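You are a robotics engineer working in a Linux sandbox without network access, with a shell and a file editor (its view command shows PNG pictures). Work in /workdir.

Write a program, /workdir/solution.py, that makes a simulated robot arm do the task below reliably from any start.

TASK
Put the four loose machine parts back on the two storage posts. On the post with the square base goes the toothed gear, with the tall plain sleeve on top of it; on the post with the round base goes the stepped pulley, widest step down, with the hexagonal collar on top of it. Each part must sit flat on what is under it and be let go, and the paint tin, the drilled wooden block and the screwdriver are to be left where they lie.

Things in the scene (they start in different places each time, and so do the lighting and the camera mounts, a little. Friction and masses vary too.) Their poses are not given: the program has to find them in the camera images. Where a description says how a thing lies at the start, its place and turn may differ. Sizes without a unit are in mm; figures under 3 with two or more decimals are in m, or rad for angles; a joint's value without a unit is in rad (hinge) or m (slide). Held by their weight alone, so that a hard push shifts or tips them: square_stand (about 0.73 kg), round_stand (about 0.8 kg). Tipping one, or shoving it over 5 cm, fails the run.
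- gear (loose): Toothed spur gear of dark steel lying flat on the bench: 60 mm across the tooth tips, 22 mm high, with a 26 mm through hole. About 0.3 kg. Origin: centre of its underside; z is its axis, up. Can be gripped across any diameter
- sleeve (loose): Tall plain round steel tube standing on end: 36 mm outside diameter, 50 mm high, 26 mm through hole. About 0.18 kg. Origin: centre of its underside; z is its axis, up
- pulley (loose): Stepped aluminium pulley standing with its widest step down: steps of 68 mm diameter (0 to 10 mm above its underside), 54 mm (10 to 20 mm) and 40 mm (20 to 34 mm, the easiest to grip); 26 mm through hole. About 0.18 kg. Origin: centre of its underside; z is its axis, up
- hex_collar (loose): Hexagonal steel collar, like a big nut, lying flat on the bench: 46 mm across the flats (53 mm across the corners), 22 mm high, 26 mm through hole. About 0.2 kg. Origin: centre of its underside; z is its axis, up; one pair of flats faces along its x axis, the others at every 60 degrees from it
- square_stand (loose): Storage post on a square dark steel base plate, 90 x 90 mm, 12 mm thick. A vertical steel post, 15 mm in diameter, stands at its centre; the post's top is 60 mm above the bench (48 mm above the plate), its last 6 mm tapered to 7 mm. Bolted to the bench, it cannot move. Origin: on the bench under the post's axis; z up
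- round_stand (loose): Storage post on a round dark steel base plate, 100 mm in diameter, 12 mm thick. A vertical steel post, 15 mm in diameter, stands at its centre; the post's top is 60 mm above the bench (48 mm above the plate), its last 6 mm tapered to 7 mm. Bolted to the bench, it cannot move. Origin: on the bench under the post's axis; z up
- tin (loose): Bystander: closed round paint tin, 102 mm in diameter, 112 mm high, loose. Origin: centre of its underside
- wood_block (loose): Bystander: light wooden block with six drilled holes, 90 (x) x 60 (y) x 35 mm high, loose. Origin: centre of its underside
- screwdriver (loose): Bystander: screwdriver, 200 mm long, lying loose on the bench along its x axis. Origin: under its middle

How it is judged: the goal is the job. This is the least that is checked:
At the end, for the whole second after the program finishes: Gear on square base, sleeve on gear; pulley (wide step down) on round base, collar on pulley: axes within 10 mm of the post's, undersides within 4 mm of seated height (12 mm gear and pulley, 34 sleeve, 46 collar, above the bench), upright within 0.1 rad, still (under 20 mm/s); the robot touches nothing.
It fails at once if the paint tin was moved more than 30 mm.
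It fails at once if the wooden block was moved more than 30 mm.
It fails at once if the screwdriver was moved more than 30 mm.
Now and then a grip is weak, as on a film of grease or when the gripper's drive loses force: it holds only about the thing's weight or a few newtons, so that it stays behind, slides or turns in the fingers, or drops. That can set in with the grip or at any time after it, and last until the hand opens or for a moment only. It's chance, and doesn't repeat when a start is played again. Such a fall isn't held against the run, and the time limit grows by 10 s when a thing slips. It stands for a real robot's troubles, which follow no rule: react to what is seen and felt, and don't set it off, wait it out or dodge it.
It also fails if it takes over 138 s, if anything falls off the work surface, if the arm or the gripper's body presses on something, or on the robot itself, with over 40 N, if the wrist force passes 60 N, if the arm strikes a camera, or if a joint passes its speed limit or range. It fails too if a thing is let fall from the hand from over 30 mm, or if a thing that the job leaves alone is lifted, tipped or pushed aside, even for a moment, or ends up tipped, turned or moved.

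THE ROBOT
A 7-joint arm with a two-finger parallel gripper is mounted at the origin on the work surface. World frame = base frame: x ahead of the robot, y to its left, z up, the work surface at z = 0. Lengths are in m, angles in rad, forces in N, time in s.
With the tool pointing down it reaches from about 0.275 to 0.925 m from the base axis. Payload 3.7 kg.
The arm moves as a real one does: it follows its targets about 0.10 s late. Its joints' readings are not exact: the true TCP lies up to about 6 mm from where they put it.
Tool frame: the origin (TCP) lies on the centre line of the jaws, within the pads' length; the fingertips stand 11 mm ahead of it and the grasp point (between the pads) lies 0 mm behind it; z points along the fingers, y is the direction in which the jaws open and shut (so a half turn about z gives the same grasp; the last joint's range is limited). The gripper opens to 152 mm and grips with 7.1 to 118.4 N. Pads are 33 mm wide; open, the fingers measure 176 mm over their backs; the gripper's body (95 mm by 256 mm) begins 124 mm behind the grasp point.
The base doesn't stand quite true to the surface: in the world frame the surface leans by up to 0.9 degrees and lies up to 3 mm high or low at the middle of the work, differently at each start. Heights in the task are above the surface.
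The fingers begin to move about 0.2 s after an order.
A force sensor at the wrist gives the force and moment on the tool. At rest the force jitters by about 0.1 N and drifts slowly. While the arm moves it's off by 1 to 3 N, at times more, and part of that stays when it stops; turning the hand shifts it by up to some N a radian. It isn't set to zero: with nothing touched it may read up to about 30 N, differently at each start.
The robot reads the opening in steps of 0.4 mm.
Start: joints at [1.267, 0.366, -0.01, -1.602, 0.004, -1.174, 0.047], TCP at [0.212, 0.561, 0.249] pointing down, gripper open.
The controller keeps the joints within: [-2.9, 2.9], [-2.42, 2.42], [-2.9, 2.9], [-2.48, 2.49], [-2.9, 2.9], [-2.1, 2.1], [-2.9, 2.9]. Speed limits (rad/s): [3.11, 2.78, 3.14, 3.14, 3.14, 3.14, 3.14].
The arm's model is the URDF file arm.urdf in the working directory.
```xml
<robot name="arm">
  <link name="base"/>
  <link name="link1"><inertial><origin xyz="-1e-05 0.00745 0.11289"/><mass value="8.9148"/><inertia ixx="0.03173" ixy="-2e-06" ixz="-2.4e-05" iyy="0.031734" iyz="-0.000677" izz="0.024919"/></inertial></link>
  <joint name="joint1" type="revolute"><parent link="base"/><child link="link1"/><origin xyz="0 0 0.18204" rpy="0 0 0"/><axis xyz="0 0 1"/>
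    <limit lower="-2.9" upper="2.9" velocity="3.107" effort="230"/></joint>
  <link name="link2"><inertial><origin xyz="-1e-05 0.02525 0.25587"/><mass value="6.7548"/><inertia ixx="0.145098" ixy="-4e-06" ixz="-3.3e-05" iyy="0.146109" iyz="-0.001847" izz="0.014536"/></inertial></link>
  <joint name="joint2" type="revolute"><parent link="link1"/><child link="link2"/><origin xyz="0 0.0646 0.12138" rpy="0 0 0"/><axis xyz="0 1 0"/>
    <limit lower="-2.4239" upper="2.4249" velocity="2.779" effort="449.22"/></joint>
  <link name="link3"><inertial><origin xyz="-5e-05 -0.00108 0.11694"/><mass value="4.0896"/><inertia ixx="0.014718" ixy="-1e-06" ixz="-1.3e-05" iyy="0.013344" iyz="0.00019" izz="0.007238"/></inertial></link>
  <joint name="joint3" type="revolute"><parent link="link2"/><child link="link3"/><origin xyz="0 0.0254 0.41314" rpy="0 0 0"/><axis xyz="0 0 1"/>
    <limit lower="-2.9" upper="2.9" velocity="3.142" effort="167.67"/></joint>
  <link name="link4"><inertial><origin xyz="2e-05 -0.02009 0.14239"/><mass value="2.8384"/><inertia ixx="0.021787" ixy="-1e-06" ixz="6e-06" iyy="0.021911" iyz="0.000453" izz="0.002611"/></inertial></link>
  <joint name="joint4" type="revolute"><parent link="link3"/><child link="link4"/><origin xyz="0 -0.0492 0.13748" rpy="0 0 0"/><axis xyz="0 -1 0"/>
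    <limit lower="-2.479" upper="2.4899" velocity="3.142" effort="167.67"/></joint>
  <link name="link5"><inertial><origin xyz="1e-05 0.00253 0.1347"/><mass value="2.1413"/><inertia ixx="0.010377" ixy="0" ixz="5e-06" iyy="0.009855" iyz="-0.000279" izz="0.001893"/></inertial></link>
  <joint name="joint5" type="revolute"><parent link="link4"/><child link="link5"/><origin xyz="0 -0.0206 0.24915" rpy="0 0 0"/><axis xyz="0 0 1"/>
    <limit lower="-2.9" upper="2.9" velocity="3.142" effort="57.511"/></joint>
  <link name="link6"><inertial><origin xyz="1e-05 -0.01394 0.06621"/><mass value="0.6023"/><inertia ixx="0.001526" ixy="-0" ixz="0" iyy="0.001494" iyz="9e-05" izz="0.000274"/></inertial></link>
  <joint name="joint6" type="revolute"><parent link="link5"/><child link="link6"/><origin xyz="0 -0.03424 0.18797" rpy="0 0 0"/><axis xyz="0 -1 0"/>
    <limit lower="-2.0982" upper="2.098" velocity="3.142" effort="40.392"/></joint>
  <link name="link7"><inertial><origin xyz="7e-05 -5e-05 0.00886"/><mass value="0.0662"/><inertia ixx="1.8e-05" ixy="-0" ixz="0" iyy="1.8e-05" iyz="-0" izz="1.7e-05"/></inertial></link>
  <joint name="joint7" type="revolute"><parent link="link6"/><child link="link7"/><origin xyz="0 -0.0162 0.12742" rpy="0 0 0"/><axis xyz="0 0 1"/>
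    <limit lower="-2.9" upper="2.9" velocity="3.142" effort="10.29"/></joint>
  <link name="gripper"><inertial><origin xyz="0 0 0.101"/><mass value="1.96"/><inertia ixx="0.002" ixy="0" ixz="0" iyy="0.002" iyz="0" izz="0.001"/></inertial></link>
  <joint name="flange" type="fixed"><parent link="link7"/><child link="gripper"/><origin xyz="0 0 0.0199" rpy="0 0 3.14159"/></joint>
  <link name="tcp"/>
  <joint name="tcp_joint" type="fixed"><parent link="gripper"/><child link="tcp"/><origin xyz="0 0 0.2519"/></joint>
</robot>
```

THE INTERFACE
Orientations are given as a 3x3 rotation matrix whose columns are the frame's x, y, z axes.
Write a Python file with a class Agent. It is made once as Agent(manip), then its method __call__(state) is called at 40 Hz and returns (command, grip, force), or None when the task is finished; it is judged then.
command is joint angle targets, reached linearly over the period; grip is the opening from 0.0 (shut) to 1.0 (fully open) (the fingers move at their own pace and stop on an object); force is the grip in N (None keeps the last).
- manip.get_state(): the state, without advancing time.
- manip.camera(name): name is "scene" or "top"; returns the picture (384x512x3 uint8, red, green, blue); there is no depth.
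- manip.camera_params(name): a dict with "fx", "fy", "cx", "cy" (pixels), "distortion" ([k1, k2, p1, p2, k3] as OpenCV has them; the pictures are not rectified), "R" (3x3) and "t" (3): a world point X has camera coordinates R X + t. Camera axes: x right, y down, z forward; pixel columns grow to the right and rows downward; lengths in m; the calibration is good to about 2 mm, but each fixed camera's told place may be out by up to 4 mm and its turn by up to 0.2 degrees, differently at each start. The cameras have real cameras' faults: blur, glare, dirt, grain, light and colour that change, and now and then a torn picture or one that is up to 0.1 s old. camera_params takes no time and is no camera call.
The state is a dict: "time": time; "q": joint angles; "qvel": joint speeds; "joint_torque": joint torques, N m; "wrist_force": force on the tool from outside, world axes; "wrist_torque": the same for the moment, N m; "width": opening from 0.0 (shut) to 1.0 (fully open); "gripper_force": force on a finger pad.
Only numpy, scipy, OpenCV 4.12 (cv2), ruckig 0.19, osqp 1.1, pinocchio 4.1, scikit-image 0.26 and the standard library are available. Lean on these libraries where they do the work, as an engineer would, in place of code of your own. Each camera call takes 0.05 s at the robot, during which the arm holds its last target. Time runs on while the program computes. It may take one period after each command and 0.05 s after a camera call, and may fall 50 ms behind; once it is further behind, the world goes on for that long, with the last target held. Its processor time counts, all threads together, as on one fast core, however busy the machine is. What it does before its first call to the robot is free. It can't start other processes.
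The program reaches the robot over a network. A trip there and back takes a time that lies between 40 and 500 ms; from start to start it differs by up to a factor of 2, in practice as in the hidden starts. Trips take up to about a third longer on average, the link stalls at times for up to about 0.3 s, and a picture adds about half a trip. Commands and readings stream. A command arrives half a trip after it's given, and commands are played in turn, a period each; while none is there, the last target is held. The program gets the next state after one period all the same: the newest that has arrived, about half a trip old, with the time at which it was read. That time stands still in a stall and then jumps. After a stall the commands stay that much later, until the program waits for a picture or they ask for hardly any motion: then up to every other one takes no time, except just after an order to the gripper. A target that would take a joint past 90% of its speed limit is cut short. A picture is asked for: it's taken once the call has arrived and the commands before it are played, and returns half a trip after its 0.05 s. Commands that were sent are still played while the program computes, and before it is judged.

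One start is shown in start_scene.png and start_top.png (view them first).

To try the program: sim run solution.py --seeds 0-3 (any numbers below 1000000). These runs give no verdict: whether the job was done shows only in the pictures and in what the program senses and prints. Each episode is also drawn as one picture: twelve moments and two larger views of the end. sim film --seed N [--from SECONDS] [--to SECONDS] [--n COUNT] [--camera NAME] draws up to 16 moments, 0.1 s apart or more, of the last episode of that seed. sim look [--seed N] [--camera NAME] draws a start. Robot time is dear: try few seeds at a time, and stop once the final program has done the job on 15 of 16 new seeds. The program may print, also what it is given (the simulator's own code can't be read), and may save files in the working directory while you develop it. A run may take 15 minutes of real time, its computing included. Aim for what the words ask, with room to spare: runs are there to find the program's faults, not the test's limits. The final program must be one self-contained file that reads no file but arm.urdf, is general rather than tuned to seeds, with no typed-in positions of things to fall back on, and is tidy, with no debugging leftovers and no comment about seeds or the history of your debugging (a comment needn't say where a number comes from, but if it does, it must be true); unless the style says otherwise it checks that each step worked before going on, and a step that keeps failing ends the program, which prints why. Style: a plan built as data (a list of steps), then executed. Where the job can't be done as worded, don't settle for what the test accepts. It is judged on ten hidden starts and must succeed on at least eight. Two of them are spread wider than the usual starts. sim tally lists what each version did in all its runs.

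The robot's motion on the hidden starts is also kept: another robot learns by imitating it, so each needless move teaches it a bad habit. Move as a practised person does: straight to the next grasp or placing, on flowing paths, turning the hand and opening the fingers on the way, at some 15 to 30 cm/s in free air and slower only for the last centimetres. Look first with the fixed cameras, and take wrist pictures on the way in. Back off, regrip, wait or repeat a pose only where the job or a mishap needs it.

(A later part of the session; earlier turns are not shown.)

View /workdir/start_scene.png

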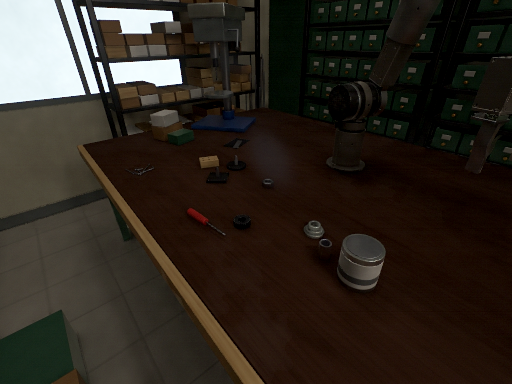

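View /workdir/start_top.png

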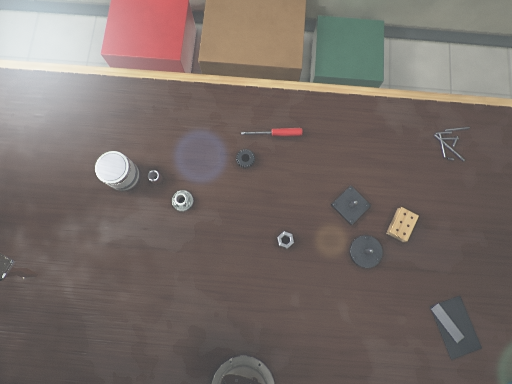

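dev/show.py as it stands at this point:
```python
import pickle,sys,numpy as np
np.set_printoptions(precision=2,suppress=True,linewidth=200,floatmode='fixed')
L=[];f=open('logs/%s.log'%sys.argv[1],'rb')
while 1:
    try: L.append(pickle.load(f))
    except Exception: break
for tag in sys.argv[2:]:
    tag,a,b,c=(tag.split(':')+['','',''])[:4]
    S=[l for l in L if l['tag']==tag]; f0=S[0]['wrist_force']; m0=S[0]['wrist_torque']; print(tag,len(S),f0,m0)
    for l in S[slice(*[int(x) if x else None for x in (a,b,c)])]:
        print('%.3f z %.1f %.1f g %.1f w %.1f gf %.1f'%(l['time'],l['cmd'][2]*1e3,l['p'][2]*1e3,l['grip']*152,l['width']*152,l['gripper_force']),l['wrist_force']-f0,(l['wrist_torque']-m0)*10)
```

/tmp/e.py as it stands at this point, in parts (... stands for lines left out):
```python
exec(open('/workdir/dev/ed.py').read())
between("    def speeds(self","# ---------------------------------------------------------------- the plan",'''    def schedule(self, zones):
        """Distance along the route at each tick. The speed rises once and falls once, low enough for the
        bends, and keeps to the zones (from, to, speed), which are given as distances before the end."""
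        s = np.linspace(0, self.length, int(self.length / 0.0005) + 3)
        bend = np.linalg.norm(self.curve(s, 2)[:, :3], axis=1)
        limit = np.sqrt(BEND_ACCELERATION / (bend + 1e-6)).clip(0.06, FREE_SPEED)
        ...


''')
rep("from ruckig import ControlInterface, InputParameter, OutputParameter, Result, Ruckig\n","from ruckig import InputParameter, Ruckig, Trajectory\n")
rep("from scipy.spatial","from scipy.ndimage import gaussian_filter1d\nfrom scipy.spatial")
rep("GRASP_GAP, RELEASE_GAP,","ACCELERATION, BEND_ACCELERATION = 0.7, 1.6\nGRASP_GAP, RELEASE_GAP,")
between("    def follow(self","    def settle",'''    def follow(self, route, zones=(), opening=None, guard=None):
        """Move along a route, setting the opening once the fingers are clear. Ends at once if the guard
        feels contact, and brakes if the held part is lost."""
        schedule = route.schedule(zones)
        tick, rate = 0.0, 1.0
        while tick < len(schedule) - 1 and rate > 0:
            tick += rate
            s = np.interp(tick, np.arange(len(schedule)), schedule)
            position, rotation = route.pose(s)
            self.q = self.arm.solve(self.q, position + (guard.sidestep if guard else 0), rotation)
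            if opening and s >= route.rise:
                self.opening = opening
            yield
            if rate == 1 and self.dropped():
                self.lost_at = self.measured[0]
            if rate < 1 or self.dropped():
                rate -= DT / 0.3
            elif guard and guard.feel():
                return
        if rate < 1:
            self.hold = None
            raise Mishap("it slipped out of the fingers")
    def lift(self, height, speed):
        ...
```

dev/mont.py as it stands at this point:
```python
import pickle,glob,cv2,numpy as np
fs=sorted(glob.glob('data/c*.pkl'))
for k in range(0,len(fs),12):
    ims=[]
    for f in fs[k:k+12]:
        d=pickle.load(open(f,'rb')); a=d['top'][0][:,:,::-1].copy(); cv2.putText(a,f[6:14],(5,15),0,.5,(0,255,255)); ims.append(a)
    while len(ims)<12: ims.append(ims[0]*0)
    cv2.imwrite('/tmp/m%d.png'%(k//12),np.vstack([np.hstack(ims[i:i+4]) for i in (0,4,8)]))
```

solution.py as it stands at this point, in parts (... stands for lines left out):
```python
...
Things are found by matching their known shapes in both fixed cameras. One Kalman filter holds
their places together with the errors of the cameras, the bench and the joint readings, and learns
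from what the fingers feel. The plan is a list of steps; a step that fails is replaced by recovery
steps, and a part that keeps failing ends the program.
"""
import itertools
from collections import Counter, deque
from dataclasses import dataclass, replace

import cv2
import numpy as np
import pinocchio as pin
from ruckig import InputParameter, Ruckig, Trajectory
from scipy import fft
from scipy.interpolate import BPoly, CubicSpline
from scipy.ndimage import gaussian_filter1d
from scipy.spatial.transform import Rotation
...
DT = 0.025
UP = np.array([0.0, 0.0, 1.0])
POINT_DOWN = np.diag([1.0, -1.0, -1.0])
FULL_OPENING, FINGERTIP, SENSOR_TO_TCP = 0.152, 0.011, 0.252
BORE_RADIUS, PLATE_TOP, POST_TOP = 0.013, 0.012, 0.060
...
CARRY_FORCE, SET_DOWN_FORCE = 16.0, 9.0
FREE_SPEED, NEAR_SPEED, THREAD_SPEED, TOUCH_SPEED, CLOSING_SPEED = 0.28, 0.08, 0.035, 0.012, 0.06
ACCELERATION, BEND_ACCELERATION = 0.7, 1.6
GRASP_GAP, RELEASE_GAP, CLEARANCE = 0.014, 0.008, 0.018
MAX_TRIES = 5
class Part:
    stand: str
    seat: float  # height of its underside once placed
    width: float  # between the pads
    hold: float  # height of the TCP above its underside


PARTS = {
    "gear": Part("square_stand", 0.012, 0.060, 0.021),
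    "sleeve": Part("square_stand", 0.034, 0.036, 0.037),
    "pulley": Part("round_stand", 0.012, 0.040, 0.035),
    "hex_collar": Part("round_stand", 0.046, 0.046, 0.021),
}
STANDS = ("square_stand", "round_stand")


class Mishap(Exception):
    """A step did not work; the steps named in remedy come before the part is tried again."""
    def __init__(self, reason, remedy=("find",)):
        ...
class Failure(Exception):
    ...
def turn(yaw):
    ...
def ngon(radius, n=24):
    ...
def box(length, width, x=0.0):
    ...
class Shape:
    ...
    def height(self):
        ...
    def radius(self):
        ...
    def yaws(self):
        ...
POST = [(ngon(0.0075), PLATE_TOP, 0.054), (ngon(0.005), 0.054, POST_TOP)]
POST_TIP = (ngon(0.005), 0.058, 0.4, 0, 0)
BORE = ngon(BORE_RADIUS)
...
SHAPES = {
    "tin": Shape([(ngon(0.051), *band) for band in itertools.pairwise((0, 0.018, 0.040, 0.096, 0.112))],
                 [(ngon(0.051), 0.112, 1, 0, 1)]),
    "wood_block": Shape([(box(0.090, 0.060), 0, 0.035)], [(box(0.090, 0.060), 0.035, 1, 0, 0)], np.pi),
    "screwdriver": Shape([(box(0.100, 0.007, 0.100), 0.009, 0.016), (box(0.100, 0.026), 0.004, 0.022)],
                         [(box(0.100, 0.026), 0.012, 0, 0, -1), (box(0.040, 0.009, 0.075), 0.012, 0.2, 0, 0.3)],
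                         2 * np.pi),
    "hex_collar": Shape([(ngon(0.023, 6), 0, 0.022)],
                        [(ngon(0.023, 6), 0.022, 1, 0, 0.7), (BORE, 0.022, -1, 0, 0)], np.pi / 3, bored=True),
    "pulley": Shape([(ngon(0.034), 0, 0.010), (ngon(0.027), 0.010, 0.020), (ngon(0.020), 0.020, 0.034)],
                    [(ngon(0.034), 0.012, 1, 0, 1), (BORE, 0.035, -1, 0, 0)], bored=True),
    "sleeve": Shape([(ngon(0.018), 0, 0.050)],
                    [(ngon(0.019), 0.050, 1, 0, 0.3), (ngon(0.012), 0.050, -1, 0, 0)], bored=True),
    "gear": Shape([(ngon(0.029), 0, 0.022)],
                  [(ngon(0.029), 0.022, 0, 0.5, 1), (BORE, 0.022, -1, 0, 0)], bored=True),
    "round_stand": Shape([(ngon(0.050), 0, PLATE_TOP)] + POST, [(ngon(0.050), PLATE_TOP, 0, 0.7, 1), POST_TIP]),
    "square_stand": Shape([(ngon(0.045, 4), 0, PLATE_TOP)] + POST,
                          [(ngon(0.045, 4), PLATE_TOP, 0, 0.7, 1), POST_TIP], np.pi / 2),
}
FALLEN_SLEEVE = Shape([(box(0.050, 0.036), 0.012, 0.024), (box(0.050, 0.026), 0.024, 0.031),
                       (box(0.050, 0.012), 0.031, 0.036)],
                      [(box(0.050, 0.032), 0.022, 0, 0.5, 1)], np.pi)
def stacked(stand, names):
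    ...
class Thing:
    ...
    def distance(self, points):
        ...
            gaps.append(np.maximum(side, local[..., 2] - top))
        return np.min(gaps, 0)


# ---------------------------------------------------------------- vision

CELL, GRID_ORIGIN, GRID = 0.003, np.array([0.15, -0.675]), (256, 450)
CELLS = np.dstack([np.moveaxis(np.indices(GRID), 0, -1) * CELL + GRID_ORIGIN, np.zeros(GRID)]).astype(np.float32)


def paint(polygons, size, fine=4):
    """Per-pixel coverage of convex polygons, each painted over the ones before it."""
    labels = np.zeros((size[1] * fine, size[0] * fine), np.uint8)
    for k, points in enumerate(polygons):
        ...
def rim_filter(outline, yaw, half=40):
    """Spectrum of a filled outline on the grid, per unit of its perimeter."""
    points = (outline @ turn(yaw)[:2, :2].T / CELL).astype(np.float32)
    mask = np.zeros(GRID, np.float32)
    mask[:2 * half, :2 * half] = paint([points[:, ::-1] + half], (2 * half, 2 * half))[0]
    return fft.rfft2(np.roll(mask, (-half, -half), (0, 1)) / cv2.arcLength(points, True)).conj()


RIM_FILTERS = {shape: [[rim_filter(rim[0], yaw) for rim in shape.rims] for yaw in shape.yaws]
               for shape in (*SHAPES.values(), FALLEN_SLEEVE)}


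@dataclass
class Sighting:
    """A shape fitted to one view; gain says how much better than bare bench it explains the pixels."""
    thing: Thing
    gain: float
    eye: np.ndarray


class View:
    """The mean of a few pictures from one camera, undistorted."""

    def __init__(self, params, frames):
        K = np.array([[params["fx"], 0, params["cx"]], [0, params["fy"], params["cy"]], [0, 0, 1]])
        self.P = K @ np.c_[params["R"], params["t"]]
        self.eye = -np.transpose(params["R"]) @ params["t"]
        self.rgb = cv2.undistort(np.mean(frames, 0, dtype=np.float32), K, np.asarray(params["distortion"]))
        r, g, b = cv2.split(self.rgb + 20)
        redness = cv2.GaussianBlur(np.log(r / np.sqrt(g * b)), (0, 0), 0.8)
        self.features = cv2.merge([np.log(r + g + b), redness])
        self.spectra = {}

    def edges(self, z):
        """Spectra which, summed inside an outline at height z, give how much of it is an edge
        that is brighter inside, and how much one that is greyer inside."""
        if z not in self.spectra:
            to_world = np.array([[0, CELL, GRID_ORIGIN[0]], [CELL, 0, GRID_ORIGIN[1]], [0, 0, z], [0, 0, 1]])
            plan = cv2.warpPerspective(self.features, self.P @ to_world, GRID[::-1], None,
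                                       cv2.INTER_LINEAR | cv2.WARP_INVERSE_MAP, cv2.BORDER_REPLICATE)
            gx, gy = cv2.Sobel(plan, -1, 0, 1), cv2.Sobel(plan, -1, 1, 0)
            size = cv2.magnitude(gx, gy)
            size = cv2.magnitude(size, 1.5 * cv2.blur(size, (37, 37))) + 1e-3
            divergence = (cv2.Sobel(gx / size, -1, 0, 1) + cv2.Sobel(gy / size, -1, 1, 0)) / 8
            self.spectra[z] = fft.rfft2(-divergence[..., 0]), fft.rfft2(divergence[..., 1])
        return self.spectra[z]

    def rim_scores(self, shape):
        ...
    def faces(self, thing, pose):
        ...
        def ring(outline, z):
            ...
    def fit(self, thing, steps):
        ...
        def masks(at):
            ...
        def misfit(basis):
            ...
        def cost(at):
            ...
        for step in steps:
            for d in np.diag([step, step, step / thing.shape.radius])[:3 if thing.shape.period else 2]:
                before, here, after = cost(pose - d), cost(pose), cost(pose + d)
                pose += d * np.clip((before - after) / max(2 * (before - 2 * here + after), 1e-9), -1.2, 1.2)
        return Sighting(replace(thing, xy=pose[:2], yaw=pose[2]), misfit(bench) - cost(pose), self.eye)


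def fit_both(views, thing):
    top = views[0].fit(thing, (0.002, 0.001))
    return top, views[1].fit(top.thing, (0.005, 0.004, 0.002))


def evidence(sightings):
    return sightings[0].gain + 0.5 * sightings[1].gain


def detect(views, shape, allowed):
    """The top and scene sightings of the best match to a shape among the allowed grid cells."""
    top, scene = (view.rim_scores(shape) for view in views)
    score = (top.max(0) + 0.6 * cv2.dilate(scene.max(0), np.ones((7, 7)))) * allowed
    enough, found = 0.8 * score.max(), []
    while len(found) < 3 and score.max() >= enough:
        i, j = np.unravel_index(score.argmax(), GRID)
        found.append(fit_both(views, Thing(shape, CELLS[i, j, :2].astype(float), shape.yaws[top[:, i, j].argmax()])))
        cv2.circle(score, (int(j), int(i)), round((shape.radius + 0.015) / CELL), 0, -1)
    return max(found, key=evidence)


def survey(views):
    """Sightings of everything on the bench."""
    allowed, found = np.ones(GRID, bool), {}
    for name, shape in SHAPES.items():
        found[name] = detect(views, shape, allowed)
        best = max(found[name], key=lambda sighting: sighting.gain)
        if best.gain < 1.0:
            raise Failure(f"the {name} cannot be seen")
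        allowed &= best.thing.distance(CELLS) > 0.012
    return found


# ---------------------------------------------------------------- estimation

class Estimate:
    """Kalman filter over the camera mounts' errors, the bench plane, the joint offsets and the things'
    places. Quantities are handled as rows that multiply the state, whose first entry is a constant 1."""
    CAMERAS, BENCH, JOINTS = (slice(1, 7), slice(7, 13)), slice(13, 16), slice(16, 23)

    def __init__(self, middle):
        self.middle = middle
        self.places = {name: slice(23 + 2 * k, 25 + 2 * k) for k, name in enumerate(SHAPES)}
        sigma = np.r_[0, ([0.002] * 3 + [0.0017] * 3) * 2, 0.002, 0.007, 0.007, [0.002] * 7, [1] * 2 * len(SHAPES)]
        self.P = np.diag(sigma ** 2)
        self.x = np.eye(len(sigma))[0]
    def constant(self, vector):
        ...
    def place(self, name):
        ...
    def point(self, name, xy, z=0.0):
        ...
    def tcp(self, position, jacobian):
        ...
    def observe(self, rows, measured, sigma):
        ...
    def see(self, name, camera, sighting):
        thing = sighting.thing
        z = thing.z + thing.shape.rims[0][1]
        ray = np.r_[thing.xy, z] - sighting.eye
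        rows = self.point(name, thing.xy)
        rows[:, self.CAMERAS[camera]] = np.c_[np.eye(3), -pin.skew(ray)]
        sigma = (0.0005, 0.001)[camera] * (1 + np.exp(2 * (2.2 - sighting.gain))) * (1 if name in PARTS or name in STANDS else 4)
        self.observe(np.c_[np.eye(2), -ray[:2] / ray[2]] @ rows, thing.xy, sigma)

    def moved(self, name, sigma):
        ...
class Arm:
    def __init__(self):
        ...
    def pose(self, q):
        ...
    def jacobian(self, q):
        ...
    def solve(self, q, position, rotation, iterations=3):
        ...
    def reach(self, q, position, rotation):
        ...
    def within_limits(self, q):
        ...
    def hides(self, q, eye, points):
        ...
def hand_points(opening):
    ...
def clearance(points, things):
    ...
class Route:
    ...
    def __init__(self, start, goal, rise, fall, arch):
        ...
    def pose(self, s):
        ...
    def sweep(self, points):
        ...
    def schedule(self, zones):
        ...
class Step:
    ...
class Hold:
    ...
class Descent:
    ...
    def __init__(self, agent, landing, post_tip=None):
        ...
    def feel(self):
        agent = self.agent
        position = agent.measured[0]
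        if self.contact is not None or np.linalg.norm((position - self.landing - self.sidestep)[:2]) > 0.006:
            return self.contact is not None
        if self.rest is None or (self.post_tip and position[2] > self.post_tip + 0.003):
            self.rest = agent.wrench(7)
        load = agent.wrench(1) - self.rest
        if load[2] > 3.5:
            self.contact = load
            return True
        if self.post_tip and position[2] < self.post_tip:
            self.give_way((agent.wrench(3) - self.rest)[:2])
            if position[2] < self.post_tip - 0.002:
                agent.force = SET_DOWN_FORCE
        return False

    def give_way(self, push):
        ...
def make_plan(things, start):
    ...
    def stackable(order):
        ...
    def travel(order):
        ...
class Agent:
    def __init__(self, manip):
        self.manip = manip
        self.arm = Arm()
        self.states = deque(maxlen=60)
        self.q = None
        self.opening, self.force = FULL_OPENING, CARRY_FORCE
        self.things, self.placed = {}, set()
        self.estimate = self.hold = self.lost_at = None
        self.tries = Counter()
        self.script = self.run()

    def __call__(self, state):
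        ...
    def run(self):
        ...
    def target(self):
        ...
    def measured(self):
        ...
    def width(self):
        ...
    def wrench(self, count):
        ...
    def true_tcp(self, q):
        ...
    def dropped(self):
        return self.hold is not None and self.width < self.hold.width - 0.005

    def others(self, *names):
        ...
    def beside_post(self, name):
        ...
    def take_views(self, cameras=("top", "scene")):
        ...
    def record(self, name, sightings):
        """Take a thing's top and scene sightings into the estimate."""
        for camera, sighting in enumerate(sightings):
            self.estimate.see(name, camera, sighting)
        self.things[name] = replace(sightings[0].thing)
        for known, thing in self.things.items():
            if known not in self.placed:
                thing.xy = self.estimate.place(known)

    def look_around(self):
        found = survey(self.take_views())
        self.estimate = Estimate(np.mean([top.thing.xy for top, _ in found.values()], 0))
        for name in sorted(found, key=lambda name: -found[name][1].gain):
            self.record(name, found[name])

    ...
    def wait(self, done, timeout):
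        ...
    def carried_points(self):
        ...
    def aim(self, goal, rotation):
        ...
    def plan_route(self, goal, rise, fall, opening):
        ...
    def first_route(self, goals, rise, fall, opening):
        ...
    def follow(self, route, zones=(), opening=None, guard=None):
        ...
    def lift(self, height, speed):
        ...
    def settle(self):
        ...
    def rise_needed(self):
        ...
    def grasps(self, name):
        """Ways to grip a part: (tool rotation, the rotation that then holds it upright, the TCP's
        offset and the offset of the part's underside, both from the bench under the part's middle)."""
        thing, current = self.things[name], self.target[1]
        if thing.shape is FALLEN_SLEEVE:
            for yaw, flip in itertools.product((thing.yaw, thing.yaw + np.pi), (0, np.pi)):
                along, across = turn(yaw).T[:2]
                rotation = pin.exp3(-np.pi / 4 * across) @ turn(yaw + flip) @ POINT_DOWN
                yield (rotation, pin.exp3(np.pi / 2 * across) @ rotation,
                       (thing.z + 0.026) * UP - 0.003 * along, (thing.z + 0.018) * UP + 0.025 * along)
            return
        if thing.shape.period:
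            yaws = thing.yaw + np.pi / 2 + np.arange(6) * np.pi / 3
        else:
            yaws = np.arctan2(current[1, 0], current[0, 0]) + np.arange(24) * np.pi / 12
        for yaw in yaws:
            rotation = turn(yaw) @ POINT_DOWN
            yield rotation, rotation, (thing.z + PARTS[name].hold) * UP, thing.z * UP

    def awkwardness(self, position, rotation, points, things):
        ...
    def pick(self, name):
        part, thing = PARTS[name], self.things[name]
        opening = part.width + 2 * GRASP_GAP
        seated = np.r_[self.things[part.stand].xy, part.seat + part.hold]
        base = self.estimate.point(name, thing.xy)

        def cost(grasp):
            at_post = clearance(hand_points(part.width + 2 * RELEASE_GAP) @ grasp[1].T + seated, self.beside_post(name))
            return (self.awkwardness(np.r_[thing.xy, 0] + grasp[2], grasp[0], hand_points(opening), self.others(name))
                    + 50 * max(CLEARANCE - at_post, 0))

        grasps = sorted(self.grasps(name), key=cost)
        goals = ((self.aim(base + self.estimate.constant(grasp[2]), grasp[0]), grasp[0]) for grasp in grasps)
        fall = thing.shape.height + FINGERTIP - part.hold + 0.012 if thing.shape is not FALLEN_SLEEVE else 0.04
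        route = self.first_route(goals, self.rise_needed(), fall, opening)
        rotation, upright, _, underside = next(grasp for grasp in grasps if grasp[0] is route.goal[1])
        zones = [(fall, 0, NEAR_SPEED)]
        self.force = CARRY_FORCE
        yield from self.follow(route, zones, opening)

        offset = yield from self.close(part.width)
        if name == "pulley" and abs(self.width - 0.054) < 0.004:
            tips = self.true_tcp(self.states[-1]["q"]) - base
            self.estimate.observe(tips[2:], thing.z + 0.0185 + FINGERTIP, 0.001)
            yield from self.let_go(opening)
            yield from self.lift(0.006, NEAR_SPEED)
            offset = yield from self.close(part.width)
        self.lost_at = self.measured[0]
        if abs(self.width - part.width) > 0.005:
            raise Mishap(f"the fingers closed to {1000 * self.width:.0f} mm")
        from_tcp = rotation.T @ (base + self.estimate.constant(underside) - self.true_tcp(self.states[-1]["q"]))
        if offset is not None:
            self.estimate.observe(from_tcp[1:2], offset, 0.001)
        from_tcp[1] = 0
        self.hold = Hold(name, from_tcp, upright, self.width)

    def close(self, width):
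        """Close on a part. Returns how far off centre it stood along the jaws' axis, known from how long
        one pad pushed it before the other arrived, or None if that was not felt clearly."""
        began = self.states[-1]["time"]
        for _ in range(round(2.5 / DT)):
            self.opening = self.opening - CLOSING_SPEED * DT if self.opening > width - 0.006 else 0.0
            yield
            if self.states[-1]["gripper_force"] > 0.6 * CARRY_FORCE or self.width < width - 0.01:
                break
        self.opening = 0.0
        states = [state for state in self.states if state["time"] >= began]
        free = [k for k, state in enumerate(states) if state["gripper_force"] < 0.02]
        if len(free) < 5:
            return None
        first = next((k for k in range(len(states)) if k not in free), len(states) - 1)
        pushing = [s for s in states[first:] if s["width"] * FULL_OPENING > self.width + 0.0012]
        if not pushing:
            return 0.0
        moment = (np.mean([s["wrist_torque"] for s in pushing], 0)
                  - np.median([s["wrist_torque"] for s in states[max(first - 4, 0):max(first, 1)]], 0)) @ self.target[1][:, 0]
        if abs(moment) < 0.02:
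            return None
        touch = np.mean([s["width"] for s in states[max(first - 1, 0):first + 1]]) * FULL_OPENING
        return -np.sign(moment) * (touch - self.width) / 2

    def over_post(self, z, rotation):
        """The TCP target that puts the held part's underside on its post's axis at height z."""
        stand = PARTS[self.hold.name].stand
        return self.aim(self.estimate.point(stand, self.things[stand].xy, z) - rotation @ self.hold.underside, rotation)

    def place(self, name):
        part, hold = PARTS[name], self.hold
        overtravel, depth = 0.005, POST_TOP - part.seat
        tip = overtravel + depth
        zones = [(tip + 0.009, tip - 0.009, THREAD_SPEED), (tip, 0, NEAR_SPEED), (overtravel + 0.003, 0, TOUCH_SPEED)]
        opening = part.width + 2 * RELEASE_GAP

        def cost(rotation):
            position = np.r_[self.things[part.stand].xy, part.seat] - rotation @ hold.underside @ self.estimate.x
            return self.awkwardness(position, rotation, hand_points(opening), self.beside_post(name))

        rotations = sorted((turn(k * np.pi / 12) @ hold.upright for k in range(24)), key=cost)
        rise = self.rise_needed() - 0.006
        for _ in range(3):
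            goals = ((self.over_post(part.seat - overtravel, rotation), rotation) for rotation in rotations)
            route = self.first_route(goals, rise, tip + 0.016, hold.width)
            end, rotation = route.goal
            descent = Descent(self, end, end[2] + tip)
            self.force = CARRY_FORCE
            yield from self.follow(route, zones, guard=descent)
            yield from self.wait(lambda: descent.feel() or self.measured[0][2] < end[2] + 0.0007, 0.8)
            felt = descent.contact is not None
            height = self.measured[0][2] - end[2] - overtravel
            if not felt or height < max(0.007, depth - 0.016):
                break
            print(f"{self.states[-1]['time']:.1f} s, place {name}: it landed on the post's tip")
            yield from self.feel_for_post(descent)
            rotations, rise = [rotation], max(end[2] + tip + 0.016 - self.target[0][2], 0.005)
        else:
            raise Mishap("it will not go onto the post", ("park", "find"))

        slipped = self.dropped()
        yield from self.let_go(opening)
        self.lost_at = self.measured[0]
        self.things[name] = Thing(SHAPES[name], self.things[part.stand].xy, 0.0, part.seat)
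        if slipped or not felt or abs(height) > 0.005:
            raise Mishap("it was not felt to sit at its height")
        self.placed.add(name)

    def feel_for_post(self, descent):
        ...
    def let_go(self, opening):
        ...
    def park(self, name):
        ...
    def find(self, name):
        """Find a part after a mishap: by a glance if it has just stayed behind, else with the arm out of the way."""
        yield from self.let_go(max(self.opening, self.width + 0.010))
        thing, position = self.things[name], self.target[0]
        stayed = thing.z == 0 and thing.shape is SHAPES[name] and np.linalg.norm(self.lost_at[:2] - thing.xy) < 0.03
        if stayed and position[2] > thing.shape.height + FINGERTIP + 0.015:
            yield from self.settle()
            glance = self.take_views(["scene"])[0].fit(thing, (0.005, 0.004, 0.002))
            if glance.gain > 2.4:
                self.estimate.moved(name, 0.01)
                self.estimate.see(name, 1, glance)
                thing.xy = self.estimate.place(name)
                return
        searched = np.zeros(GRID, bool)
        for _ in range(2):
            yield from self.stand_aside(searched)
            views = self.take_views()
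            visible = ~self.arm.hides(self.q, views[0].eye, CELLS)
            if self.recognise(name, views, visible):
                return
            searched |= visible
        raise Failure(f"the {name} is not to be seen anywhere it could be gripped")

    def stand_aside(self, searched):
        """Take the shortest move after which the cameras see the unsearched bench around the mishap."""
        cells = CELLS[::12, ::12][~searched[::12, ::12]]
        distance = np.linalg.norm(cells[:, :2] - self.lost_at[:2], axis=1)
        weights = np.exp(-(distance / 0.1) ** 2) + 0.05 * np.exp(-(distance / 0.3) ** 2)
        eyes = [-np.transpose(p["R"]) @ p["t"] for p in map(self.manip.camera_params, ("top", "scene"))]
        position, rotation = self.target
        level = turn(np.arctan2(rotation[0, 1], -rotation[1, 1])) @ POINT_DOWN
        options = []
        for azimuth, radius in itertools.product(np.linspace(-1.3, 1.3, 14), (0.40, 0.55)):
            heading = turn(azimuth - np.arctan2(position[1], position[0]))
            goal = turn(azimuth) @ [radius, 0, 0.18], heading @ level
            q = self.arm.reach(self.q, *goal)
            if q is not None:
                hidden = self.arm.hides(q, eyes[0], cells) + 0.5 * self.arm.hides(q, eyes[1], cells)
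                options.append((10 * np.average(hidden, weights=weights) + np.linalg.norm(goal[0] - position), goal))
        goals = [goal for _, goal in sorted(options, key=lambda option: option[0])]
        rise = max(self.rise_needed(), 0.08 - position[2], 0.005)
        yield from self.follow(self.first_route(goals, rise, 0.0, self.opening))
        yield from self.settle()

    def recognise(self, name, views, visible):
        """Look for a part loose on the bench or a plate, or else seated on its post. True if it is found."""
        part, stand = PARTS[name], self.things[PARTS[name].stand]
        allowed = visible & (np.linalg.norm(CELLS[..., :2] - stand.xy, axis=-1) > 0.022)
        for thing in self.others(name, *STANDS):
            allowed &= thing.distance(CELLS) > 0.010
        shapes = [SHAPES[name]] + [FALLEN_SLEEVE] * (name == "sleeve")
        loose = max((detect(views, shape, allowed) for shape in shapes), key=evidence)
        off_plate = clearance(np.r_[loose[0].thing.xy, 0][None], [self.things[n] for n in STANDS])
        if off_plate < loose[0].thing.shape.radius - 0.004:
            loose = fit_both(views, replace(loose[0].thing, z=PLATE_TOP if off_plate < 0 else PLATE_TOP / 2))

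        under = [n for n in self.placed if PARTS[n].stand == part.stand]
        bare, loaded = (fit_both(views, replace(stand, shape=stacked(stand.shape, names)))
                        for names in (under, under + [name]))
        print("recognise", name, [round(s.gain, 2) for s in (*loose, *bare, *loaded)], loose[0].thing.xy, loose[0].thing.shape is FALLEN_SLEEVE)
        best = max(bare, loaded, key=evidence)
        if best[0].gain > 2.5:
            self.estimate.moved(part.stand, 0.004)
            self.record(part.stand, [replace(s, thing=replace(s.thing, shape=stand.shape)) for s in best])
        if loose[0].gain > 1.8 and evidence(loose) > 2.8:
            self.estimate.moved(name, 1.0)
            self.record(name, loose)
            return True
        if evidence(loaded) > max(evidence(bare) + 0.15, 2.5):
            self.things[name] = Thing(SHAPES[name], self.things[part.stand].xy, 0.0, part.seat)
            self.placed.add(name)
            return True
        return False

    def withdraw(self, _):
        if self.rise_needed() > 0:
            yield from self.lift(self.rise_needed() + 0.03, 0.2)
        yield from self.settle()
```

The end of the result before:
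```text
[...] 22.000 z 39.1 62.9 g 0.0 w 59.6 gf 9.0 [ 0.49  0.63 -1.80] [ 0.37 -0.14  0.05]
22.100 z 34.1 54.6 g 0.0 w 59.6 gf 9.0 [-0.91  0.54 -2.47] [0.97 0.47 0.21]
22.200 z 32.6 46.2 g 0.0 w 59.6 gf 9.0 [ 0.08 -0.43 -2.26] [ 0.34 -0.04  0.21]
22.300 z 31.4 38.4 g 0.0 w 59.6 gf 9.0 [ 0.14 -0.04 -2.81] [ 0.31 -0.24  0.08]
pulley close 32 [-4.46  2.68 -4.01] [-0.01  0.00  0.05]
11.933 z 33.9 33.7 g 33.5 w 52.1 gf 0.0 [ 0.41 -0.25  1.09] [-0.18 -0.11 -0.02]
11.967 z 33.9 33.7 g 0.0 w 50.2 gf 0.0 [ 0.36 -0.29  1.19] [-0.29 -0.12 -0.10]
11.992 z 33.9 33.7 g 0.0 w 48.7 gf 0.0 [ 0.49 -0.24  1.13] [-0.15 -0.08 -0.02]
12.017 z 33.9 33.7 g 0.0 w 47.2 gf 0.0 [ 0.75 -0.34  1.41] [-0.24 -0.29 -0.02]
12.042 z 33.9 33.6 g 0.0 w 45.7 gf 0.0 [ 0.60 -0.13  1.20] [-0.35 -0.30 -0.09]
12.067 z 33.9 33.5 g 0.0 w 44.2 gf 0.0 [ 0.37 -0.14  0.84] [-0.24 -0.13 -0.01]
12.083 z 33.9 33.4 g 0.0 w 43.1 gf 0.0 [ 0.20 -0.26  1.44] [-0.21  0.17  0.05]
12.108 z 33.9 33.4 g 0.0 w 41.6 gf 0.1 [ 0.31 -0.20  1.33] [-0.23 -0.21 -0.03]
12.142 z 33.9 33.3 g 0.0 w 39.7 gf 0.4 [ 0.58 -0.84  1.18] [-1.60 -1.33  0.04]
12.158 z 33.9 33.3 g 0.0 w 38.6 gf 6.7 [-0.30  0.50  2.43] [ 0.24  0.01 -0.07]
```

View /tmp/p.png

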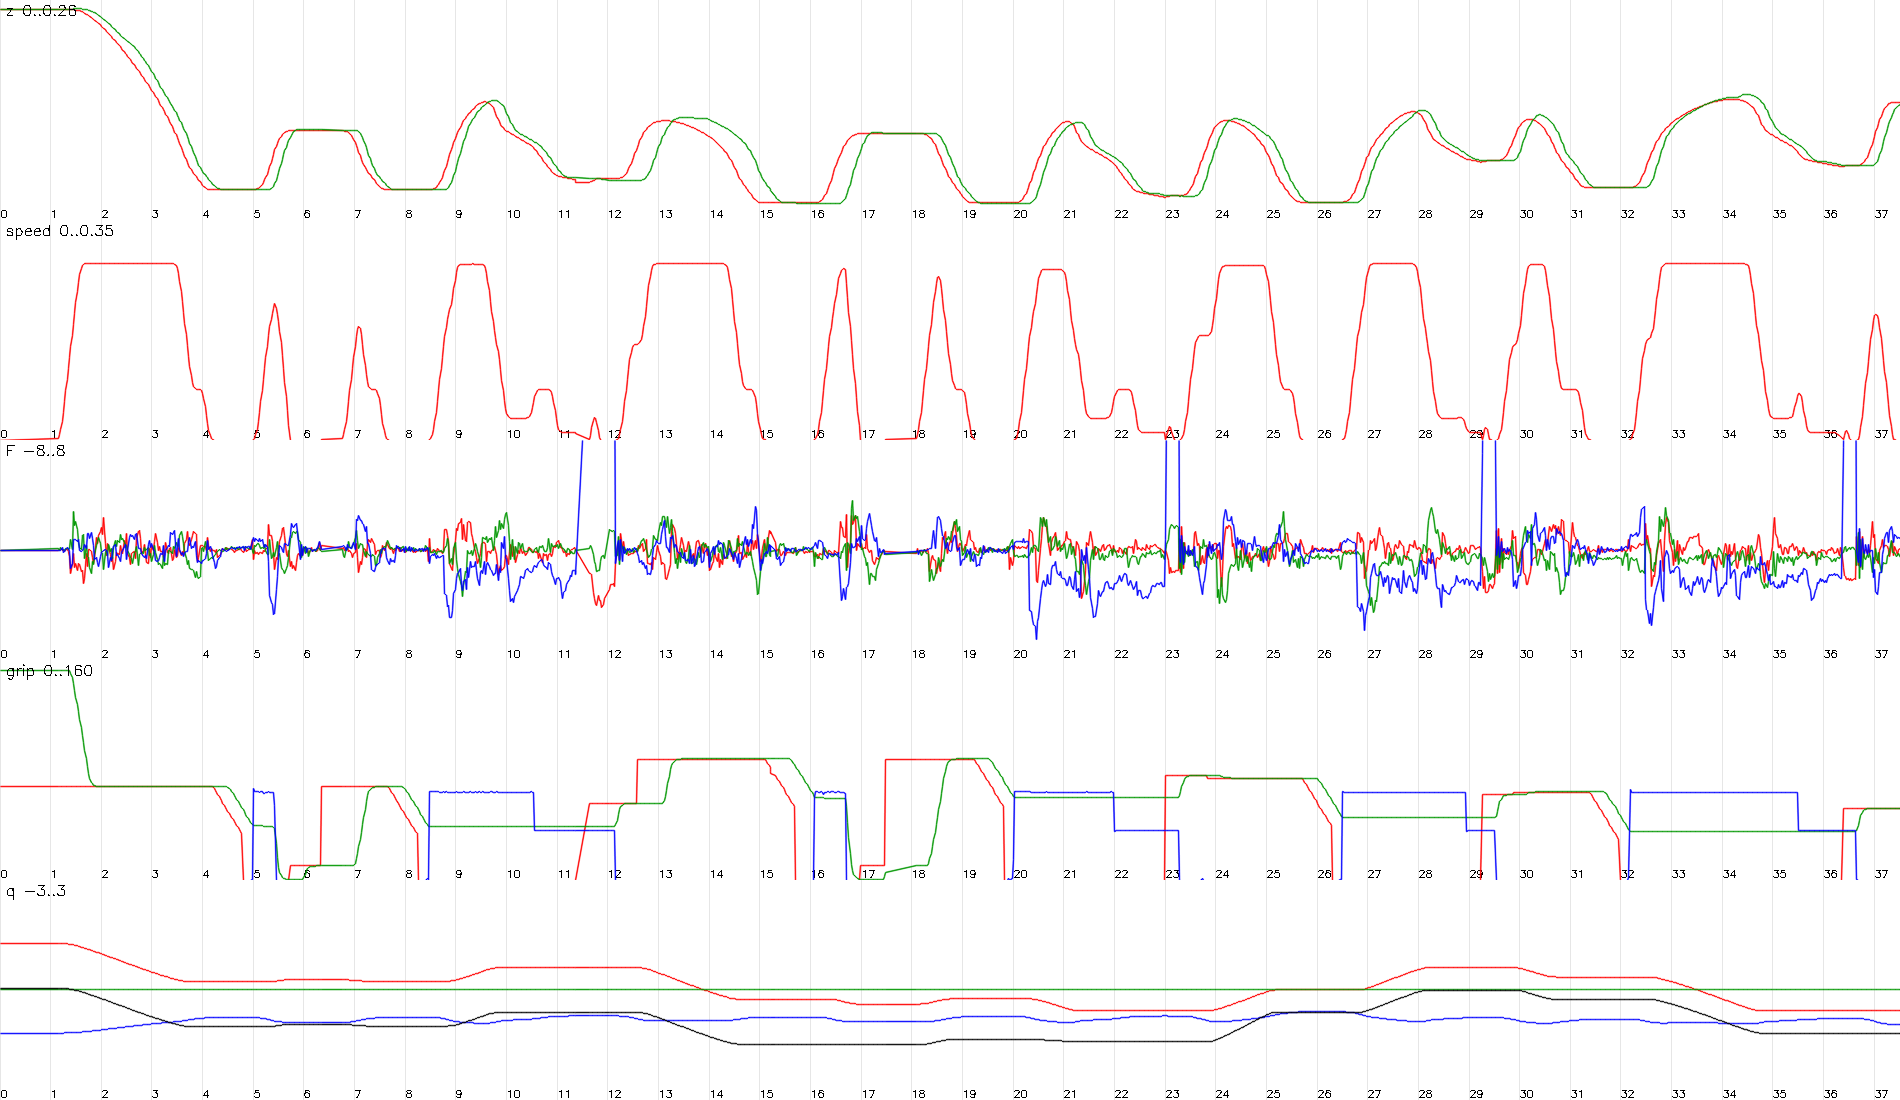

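```bash
cd /workdir; python3 dev/show.py 02404397 'gear place:42:52'; cat > dev/weak.py <<'E'
import pickle,glob,numpy as np
for fn in sorted(glob.glob('logs/*.log')):
    L=[];f=open(fn,'rb')
    while 1:
        try: L.append(pickle.load(f))
        except Exception: break
    w=[(round(l['time'],2),l['tag'][:4],round(l['gripper_force'],1),round(l['width']*152,1)) for l in L if l['tag'].endswith('place') and 0.0<=l['gripper_force']<8 and l['width']*152>33]
    print(fn,len(w),w[:14])
E
python3 dev/weak.py
```

```text
gear place 125 [-0.78  0.66  4.11] [-0.04  0.08 -0.03]
20.250 z 115.2 98.4 g 0.0 w 60.3 gf 16.0 [ 0.69 -0.08 -1.81] [0.24 0.00 0.04]
20.275 z 116.2 100.1 g 0.0 w 60.3 gf 16.0 [-0.09 -0.31 -1.20] [ 0.23 -0.09  0.08]
20.300 z 117.2 101.8 g 0.0 w 60.3 gf 16.0 [ 0.15 -0.67 -0.98] [ 0.23 -0.02  0.14]
20.325 z 118.2 103.4 g 0.0 w 60.3 gf 16.0 [ 0.51 -1.16 -1.00] [ 0.27 -0.04  0.08]
20.350 z 119.1 104.9 g 0.0 w 60.3 gf 16.0 [ 0.83 -0.53 -2.26] [ 0.24 -0.10  0.11]
20.375 z 119.9 106.4 g 0.0 w 60.3 gf 16.0 [ 0.10 -0.96 -1.30] [ 0.26 -0.02  0.21]
20.400 z 120.7 107.8 g 0.0 w 59.6 gf 19.1 [ 0.35 -0.75 -0.22] [ 0.43 -0.19 -0.05]
20.425 z 121.4 109.2 g 0.0 w 59.6 gf 16.1 [-1.52  0.68 -2.81] [0.04 1.77 0.16]
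20.450 z 122.0 110.5 g 0.0 w 59.6 gf 16.0 [-0.89  0.95 -2.07] [ 0.12 -0.34  0.09]
20.475 z 122.6 111.7 g 0.0 w 59.6 gf 16.0 [-1.10  0.54 -3.23] [0.22 0.09 0.10]
logs/00996701.log 0 []
logs/01041458.log 0 []
logs/01241264.log 0 []
logs/01812165.log 0 []
logs/02218787.log 0 []
logs/02404397.log 0 []
logs/02897058.log 0 []
logs/03194458.log 0 []
logs/03841446.log 0 []
logs/04292407.log 2 [(16.71, 'gear', 0.0, 53.2), (16.73, 'gear', 0.0, 42.0)]
logs/05972540.log 0 []
logs/06131387.log 2 [(5.36, 'gear', 0.0, 45.7), (5.38, 'gear', 0.0, 34.5)]
```

```bash
cd /workdir; cat > /tmp/e.py <<'E'
exec(open('/workdir/dev/ed.py').read())
rep('Part("square_stand", 0.012, 0.060, 0.021)','Part("square_stand", 0.012, 0.060, 0.019)')
rep('Part("round_stand", 0.046, 0.046, 0.021)','Part("round_stand", 0.046, 0.046, 0.019)')
rep('"""The mean of a few pictures from one camera, undistorted."""','"""The mean of three pictures from one camera, less whatever only one of them shows, undistorted."""')
rep('''        self.rgb = cv2.undistort(np.mean(frames, 0, dtype=np.float32), K, np.asarray(params["distortion"]))
''','''        frames = np.array(frames, np.float32)
        median = frames.sum(0) - frames.max(0) - frames.min(0)
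        self.rgb = cv2.undistort(frames.clip(median - 30, median + 30).mean(0), K, np.asarray(params["distortion"]))
''')
rep('''    def edges(self, z):''','''    def on_grid(self, image, z):
        """An image as it falls on the grid at height z."""
        to_world = np.array([[0, CELL, GRID_ORIGIN[0]], [CELL, 0, GRID_ORIGIN[1]], [0, 0, z], [0, 0, 1]])
        return cv2.warpPerspective(image, self.P @ to_world, GRID[::-1], None,
                                   cv2.INTER_LINEAR | cv2.WARP_INVERSE_MAP, cv2.BORDER_REPLICATE)

    @cached_property
    def glare(self):
        """For each grid cell, from 0 to 1, how far the picture is washed out around it."""
        return ((cv2.blur(self.on_grid(self.rgb.min(2), 0.02), (25, 25)) - 205) / 30).clip(0, 1)

    def edges(self, z):''')
between("            to_world = np.array([[0, CELL, GRID_ORIGIN[0]], [CELL, 0, GRID_ORIGIN[1]], [0, 0, z], [0, 0, 1]])\n            plan","            gx, gy","            plan = self.on_grid(self.features, z)\n")
rep("from dataclasses import dataclass, replace\n","from dataclasses import dataclass, replace\nfrom functools import cached_property\n")
between("def fit_both","# ---------------------------------------------------------------- estimation",'''def fit_both(views, thing):
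    top = views[0].fit(thing, TOP_STEPS)
    return top, views[1].fit(top.thing if top.gain > 1 else thing, SCENE_STEPS)


def evidence(sightings):
    top, scene = sightings
    return max(top.gain + 0.5 * scene.gain, scene.gain)


def clearest(sightings):
    top, scene = sightings
    return top if top.gain > min(scene.gain, 1.8) else scene


def detect(views, shape, likely):
    """The top and scene sightings of the best match to a shape, weighting the grid cells by likely."""
    top, scene = (view.rim_scores(shape) for view in views)
    glare = views[0].glare
    # The scene view is given 9 mm of slack for the cameras' disagreement, except where it has to stand in.
    score = (1 - glare) * top.max(0) + 1.3 * glare * scene.max(0) + 0.6 * cv2.dilate(scene.max(0), np.ones((7, 7)))
    score *= likely
    enough, found = 0.75 * score.max(), []
    while len(found) < 3 and score.max() >= enough:
        i, j = np.unravel_index(score.argmax(), GRID)
        yaw = shape.yaws[(top if glare[i, j] < 0.7 else scene)[:, i, j].argmax()]
        found.append(fit_both(views, Thing(shape, CELLS[i, j, :2].astype(float), yaw)))
        cv2.circle(score, (int(j), int(i)), round((shape.radius + 0.015) / CELL), 0, -1)
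    return max(found, key=evidence)


def survey(views):
    """Sightings of everything on the bench."""
    free, found = np.ones(GRID, bool), {}
    for name, shape in SHAPES.items():
        found[name] = detect(views, shape, free)
        free &= clearest(found[name]).thing.distance(CELLS) > 0.012
    return found


''')
rep("CELLS = np.dstack","TOP_STEPS, SCENE_STEPS = (0.002, 0.001), (0.005, 0.004, 0.002)\nCELLS = np.dstack")
rep("self.things[name] = replace(sightings[0].thing)","self.things[name] = replace(clearest(sightings).thing)\n        self.scene_gains[name] = sightings[1].gain")
rep("self.things, self.placed = {}, set()","self.things, self.scene_gains, self.placed = {}, {}, set()")
rep('''        found = survey(self.take_views())
''','''        for _ in range(3):
            found = survey(self.take_views())
            unseen = [name for name in (*PARTS, *STANDS) if evidence(found[name]) < 1.5]
            if not unseen:
                break
        else:
            raise Failure(f"the cameras do not show the {unseen[0]}")
''')
rep('''        sigma = (0.0005, 0.001)[camera] * (1 + np.exp(2 * (2.2 - sighting.gain))) * (1 if name in PARTS or name in STANDS else 4)
''','''        sigma = (0.0005, 0.001)[camera] * (1 + np.exp(2 * (2.2 - sighting.gain)))
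        if name not in (*PARTS, *STANDS) or thing.shape is FALLEN_SLEEVE:
            sigma *= 3  # their shapes are modelled only roughly
''')
rep('''            if opening and s >= route.rise:
                self.opening = opening
''','''            if opening and s >= route.rise:
                self.opening = opening - CLOSING_SPEED * DT * max(tick + 8 - len(schedule), 0)
''')
rep('''        """Move along a route, setting the opening once the fingers are clear. Ends at once if the guard
        feels contact, and brakes if the held part is lost."""''','''        """Move along a route. Ends at once if the guard feels contact, and brakes if the held part is lost.
        Given an opening, the fingers take it once they are clear, and are told to close just before the end."""''')
between('''        if name == "pulley" and abs''','''        self.lost_at = self.measured[0]
        if abs(self.width''','''        on_bench = self.wrench(2)[2] - self.wrench(60)[2] > 8 and self.width > part.width + 0.005
        on_lower_step = name == "pulley" and abs(self.width - 0.054) < 0.004
        if on_bench or on_lower_step:
            print(f"{self.states[-1]['time']:.1f} s, pick {name}: the fingertips are too low")
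            tips = self.true_tcp(self.states[-1]["q"]) - base
            self.estimate.observe(tips[2:], thing.z + FINGERTIP + (0.0185 if on_lower_step else 0), 0.0015)
            yield from self.let_go(opening)
            yield from self.lift(0.006, NEAR_SPEED)
            offset = yield from self.close(part.width)
''')
between("    def close(self","    def over_post",'''    def close(self, width):
        """Close on a part. Returns how far off centre it stood along the jaws' axis, known from how far
        one pad pushed it before the other arrived, or None if that was not felt clearly."""
        began = self.states[-1]["time"]
        for _ in range(round(2.0 / DT)):
            self.opening = self.opening - CLOSING_SPEED * DT if self.opening > width - 0.006 else 0.0
            yield
            if self.states[-1]["gripper_force"] > 0.6 * CARRY_FORCE or self.width < width - 0.01:
                break
        self.opening = 0.0
        states = [state for state in self.states if state["time"] >= began]
        widths = FULL_OPENING * np.array([state["width"] for state in states])
        moments = np.array([state["wrist_torque"] for state in states]) @ self.target[1][:, 0]
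        first = np.argmax([state["gripper_force"] > 0.02 for state in states])
        if first < 4 or widths[first - 1] - widths[first] > 0.004:
            return None
        closed = max(self.width, width - 0.0005)
        pushing = moments[first:][widths[first:] > closed + 0.0008] - np.median(moments[first - 4:first])
        if not len(pushing):
            return 0.0
        if abs(pushing.mean()) < 0.025:
            return None
        return -np.sign(pushing.mean()) * (widths[first - 1:first + 1].mean() - closed) / 2

''')
rep("overtravel, depth = 0.005,","overtravel, depth = 0.006,")
rep("if slipped or not felt or abs(height) > 0.005:","if slipped or not felt or height > 0.012:")
rep('''            if position[2] < self.post_tip - 0.002:
                agent.force = SET_DOWN_FORCE
''','''        if self.post_tip and agent.target[0][2] < min(self.post_tip - 0.003, self.landing[2] + 0.03):
            agent.force = SET_DOWN_FORCE
''')
rep("(thing.z + 0.026) * UP - 0.003 * along","(thing.z + 0.027) * UP - 0.004 * along")
rep('''        return self.hold is not None and self.width < self.hold.width - 0.005
''','''        slack = all(state["gripper_force"] < 0.05 for state in list(self.states)[-8:])
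        return self.hold is not None and (self.width < self.hold.width - 0.005 or slack)
''')
between('''            glance = self.take_views''','''    def stand_aside''','''            glance = self.take_views(["scene"])[0].fit(thing, SCENE_STEPS)
            if glance.gain > np.clip(0.8 * self.scene_gains[name], 1.2, 2.4):
                self.estimate.moved(name, 0.005)
                self.estimate.see(name, 1, glance)
                thing.xy, thing.yaw = self.estimate.place(name), self.gripped_yaw
                return
        searched = np.zeros(GRID, bool)
        for _ in range(3):
            yield from self.stand_aside(searched)
            views = self.take_views()
            visible = ~self.arm.hides(self.q, views[0].eye, CELLS)
            if self.recognise(name, views, visible):
                break
            searched |= visible
        else:
            raise Failure(f"the {name} is not to be seen lying in a way that can be gripped")
        for other in set(PARTS) - self.placed - {name}:
            gaps = np.linalg.norm([self.lost_at[:2], self.things[name].xy] - self.things[other].xy, axis=1)
            if gaps.min() < 0.09 and name not in self.placed:
                self.recognise(other, views, visible)

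''')
rep("thing.xy, thing.yaw = self.estimate.place(name), self.gripped_yaw","thing.xy = self.estimate.place(name)")
between("    def recognise","    def withdraw",'''    def recognise(self, name, views, visible):
        """Look for a part seated on its post, or loose on the bench or a plate. True if it is found."""
        part, stand = PARTS[name], self.things[PARTS[name].stand]
        likely = visible & (np.linalg.norm(CELLS[..., :2] - stand.xy, axis=-1) > 0.022)
        for thing in self.others(name, *STANDS):
            likely &= thing.distance(CELLS) > 0.010
        likely = likely / (1 + np.sum((CELLS[..., :2] - self.lost_at[:2]) ** 2, -1))
        shapes = [SHAPES[name]] + [FALLEN_SLEEVE] * (name == "sleeve")
        loose = max((detect(views, shape, likely) for shape in shapes), key=evidence)
        off_plate = clearance(np.r_[loose[0].thing.xy, 0][None], [self.things[n] for n in STANDS])
        if off_plate < loose[0].thing.shape.radius - 0.004:
            loose = fit_both(views, replace(loose[0].thing, z=PLATE_TOP if off_plate < 0 else PLATE_TOP / 2))

        under = [n for n in self.placed if PARTS[n].stand == part.stand]
        bare, loaded = (fit_both(views, replace(stand, shape=stacked(stand.shape, names)))
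                        for names in (under, under + [name]))
        print("recognise", name, [round(float(s.gain), 2) for s in (*loose, *bare, *loaded)], loose[0].thing.xy, loose[0].thing.shape is FALLEN_SLEEVE)
        its_turn = len(under) == (part.seat > PLATE_TOP)
        if its_turn and evidence(loaded) > max(evidence(bare) + 0.25, 2.5) and evidence(loose) < 3.8:
            self.things[name] = Thing(SHAPES[name], stand.xy, 0.0, part.seat)
            self.placed.add(name)
            return True
        if evidence(loose) < 2.6:
            return False
        self.estimate.moved(name, 1.0)
        self.record(name, loose)
        return True

''')
save()
E
python3 /tmp/e.py; cat > dev/t3.py <<'E'
import sys; sys.path.insert(0,'.')
from solution import *
import pickle,glob,time
from multiprocessing import Pool
def est(V):
    a=Agent(None); a.take_views=lambda:V; a.look_around(); return a
def job(f):
    d=pickle.load(open(f,'rb')); rng=np.random.default_rng(int(f[6:14]))
    V=[View(d['p_'+c],d[c]) for c in('top','scene')]; t=time.process_time(); a=est(V); t=time.process_time()-t
    out='%s %.1f '%(f[6:14],t)
    for k in range(2):
        n=rng.choice([*PARTS,*STANDS]); u=V[0].P@np.r_[a.things[n].xy,0,1]; u=u[:2]/u[2]+rng.normal(0,15,2)
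        yy,xx=np.indices((384,512)); g=1.5*np.exp(-((xx-u[0])**2+(yy-u[1])**2)/2/55**2)[...,None]
        fr=[(np.minimum((x/255.)**2.2+g,1)**(1/2.2)*246+rng.normal(0,1,x.shape)).astype('u1') for x in d['top']]
        try:
            b=est([View(d['p_top'],fr),V[1]]); e={m:np.linalg.norm(a.things[m].xy-b.things[m].xy)*1e3 for m in SHAPES}
            out+=' | %s %.1f; '%(n,e[n])+' '.join('%s %.0f'%(m,e[m]) for m in e if e[m]>5)
        except Failure as x: out+=' | %s %s'%(n,x)
    return out
with Pool(4) as p: print('\n'.join(p.map(job,sorted(glob.glob('data/c*.pkl')))))
E
export OMP_NUM_THREADS=1 OPENBLAS_NUM_THREADS=1; python3 dev/t3.py
```

```text
00470969 2.6  | pulley 0.7;  | hex_collar 1.4; square_stand 9
00501886 2.5  | round_stand 3.3;  | round_stand 3.3; 
00529532 2.8  | gear 1.8;  | pulley 2.1; 
00789609 2.5  | sleeve 0.7;  | pulley 0.6; 
00996701 2.7  | gear 4.4;  | round_stand 3.6; gear 6
01041458 2.6  | pulley 0.7;  | hex_collar 1.7; 
01185513 2.4  | round_stand 1.5;  | pulley 1.2; 
01221780 2.6  | pulley 1.8;  | hex_collar 3.4; wood_block 8 square_stand 12
01241264 2.6  | hex_collar 2.5;  | square_stand 3.8; 
01328321 2.7  | pulley 4.1; screwdriver 5 | round_stand 1.6; screwdriver 6
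01337902 3.2  | hex_collar 1.0; pulley 457 gear 457 | square_stand 0.8; 
01466860 2.9  | hex_collar 3.3; wood_block 6 pulley 5 | round_stand the cameras do not show the square_stand
01812165 2.9  | round_stand 1.7;  | pulley 2.9; 
01904545 2.6  | sleeve 0.5;  | pulley 0.5; 
02218787 2.4  | gear 1.7;  | gear 2.5; 
02404397 2.5  | hex_collar 0.9;  | sleeve 2.3; 
02897058 2.7  | square_stand the cameras do not show the sleeve | hex_collar 0.2; 
03194458 2.5  | hex_collar 0.9;  | hex_collar 0.6; 
03841446 2.4  | hex_collar 1.0; screwdriver 8 | sleeve 3.6; 
04292407 2.1  | sleeve 2.6;  | square_stand 8.1; square_stand 8
04514409 2.5  | sleeve 1.2;  | sleeve 1.3; 
05972540 2.6  | sleeve 0.8;  | hex_collar 2.5; round_stand 8
06131387 2.8  | square_stand the cameras do not show the sleeve | square_stand 1.9; hex_collar 671 gear 668
09891682 2.4  | sleeve 8.7; wood_block 8 sleeve 9 | hex_collar 1.0; screwdriver 8
```

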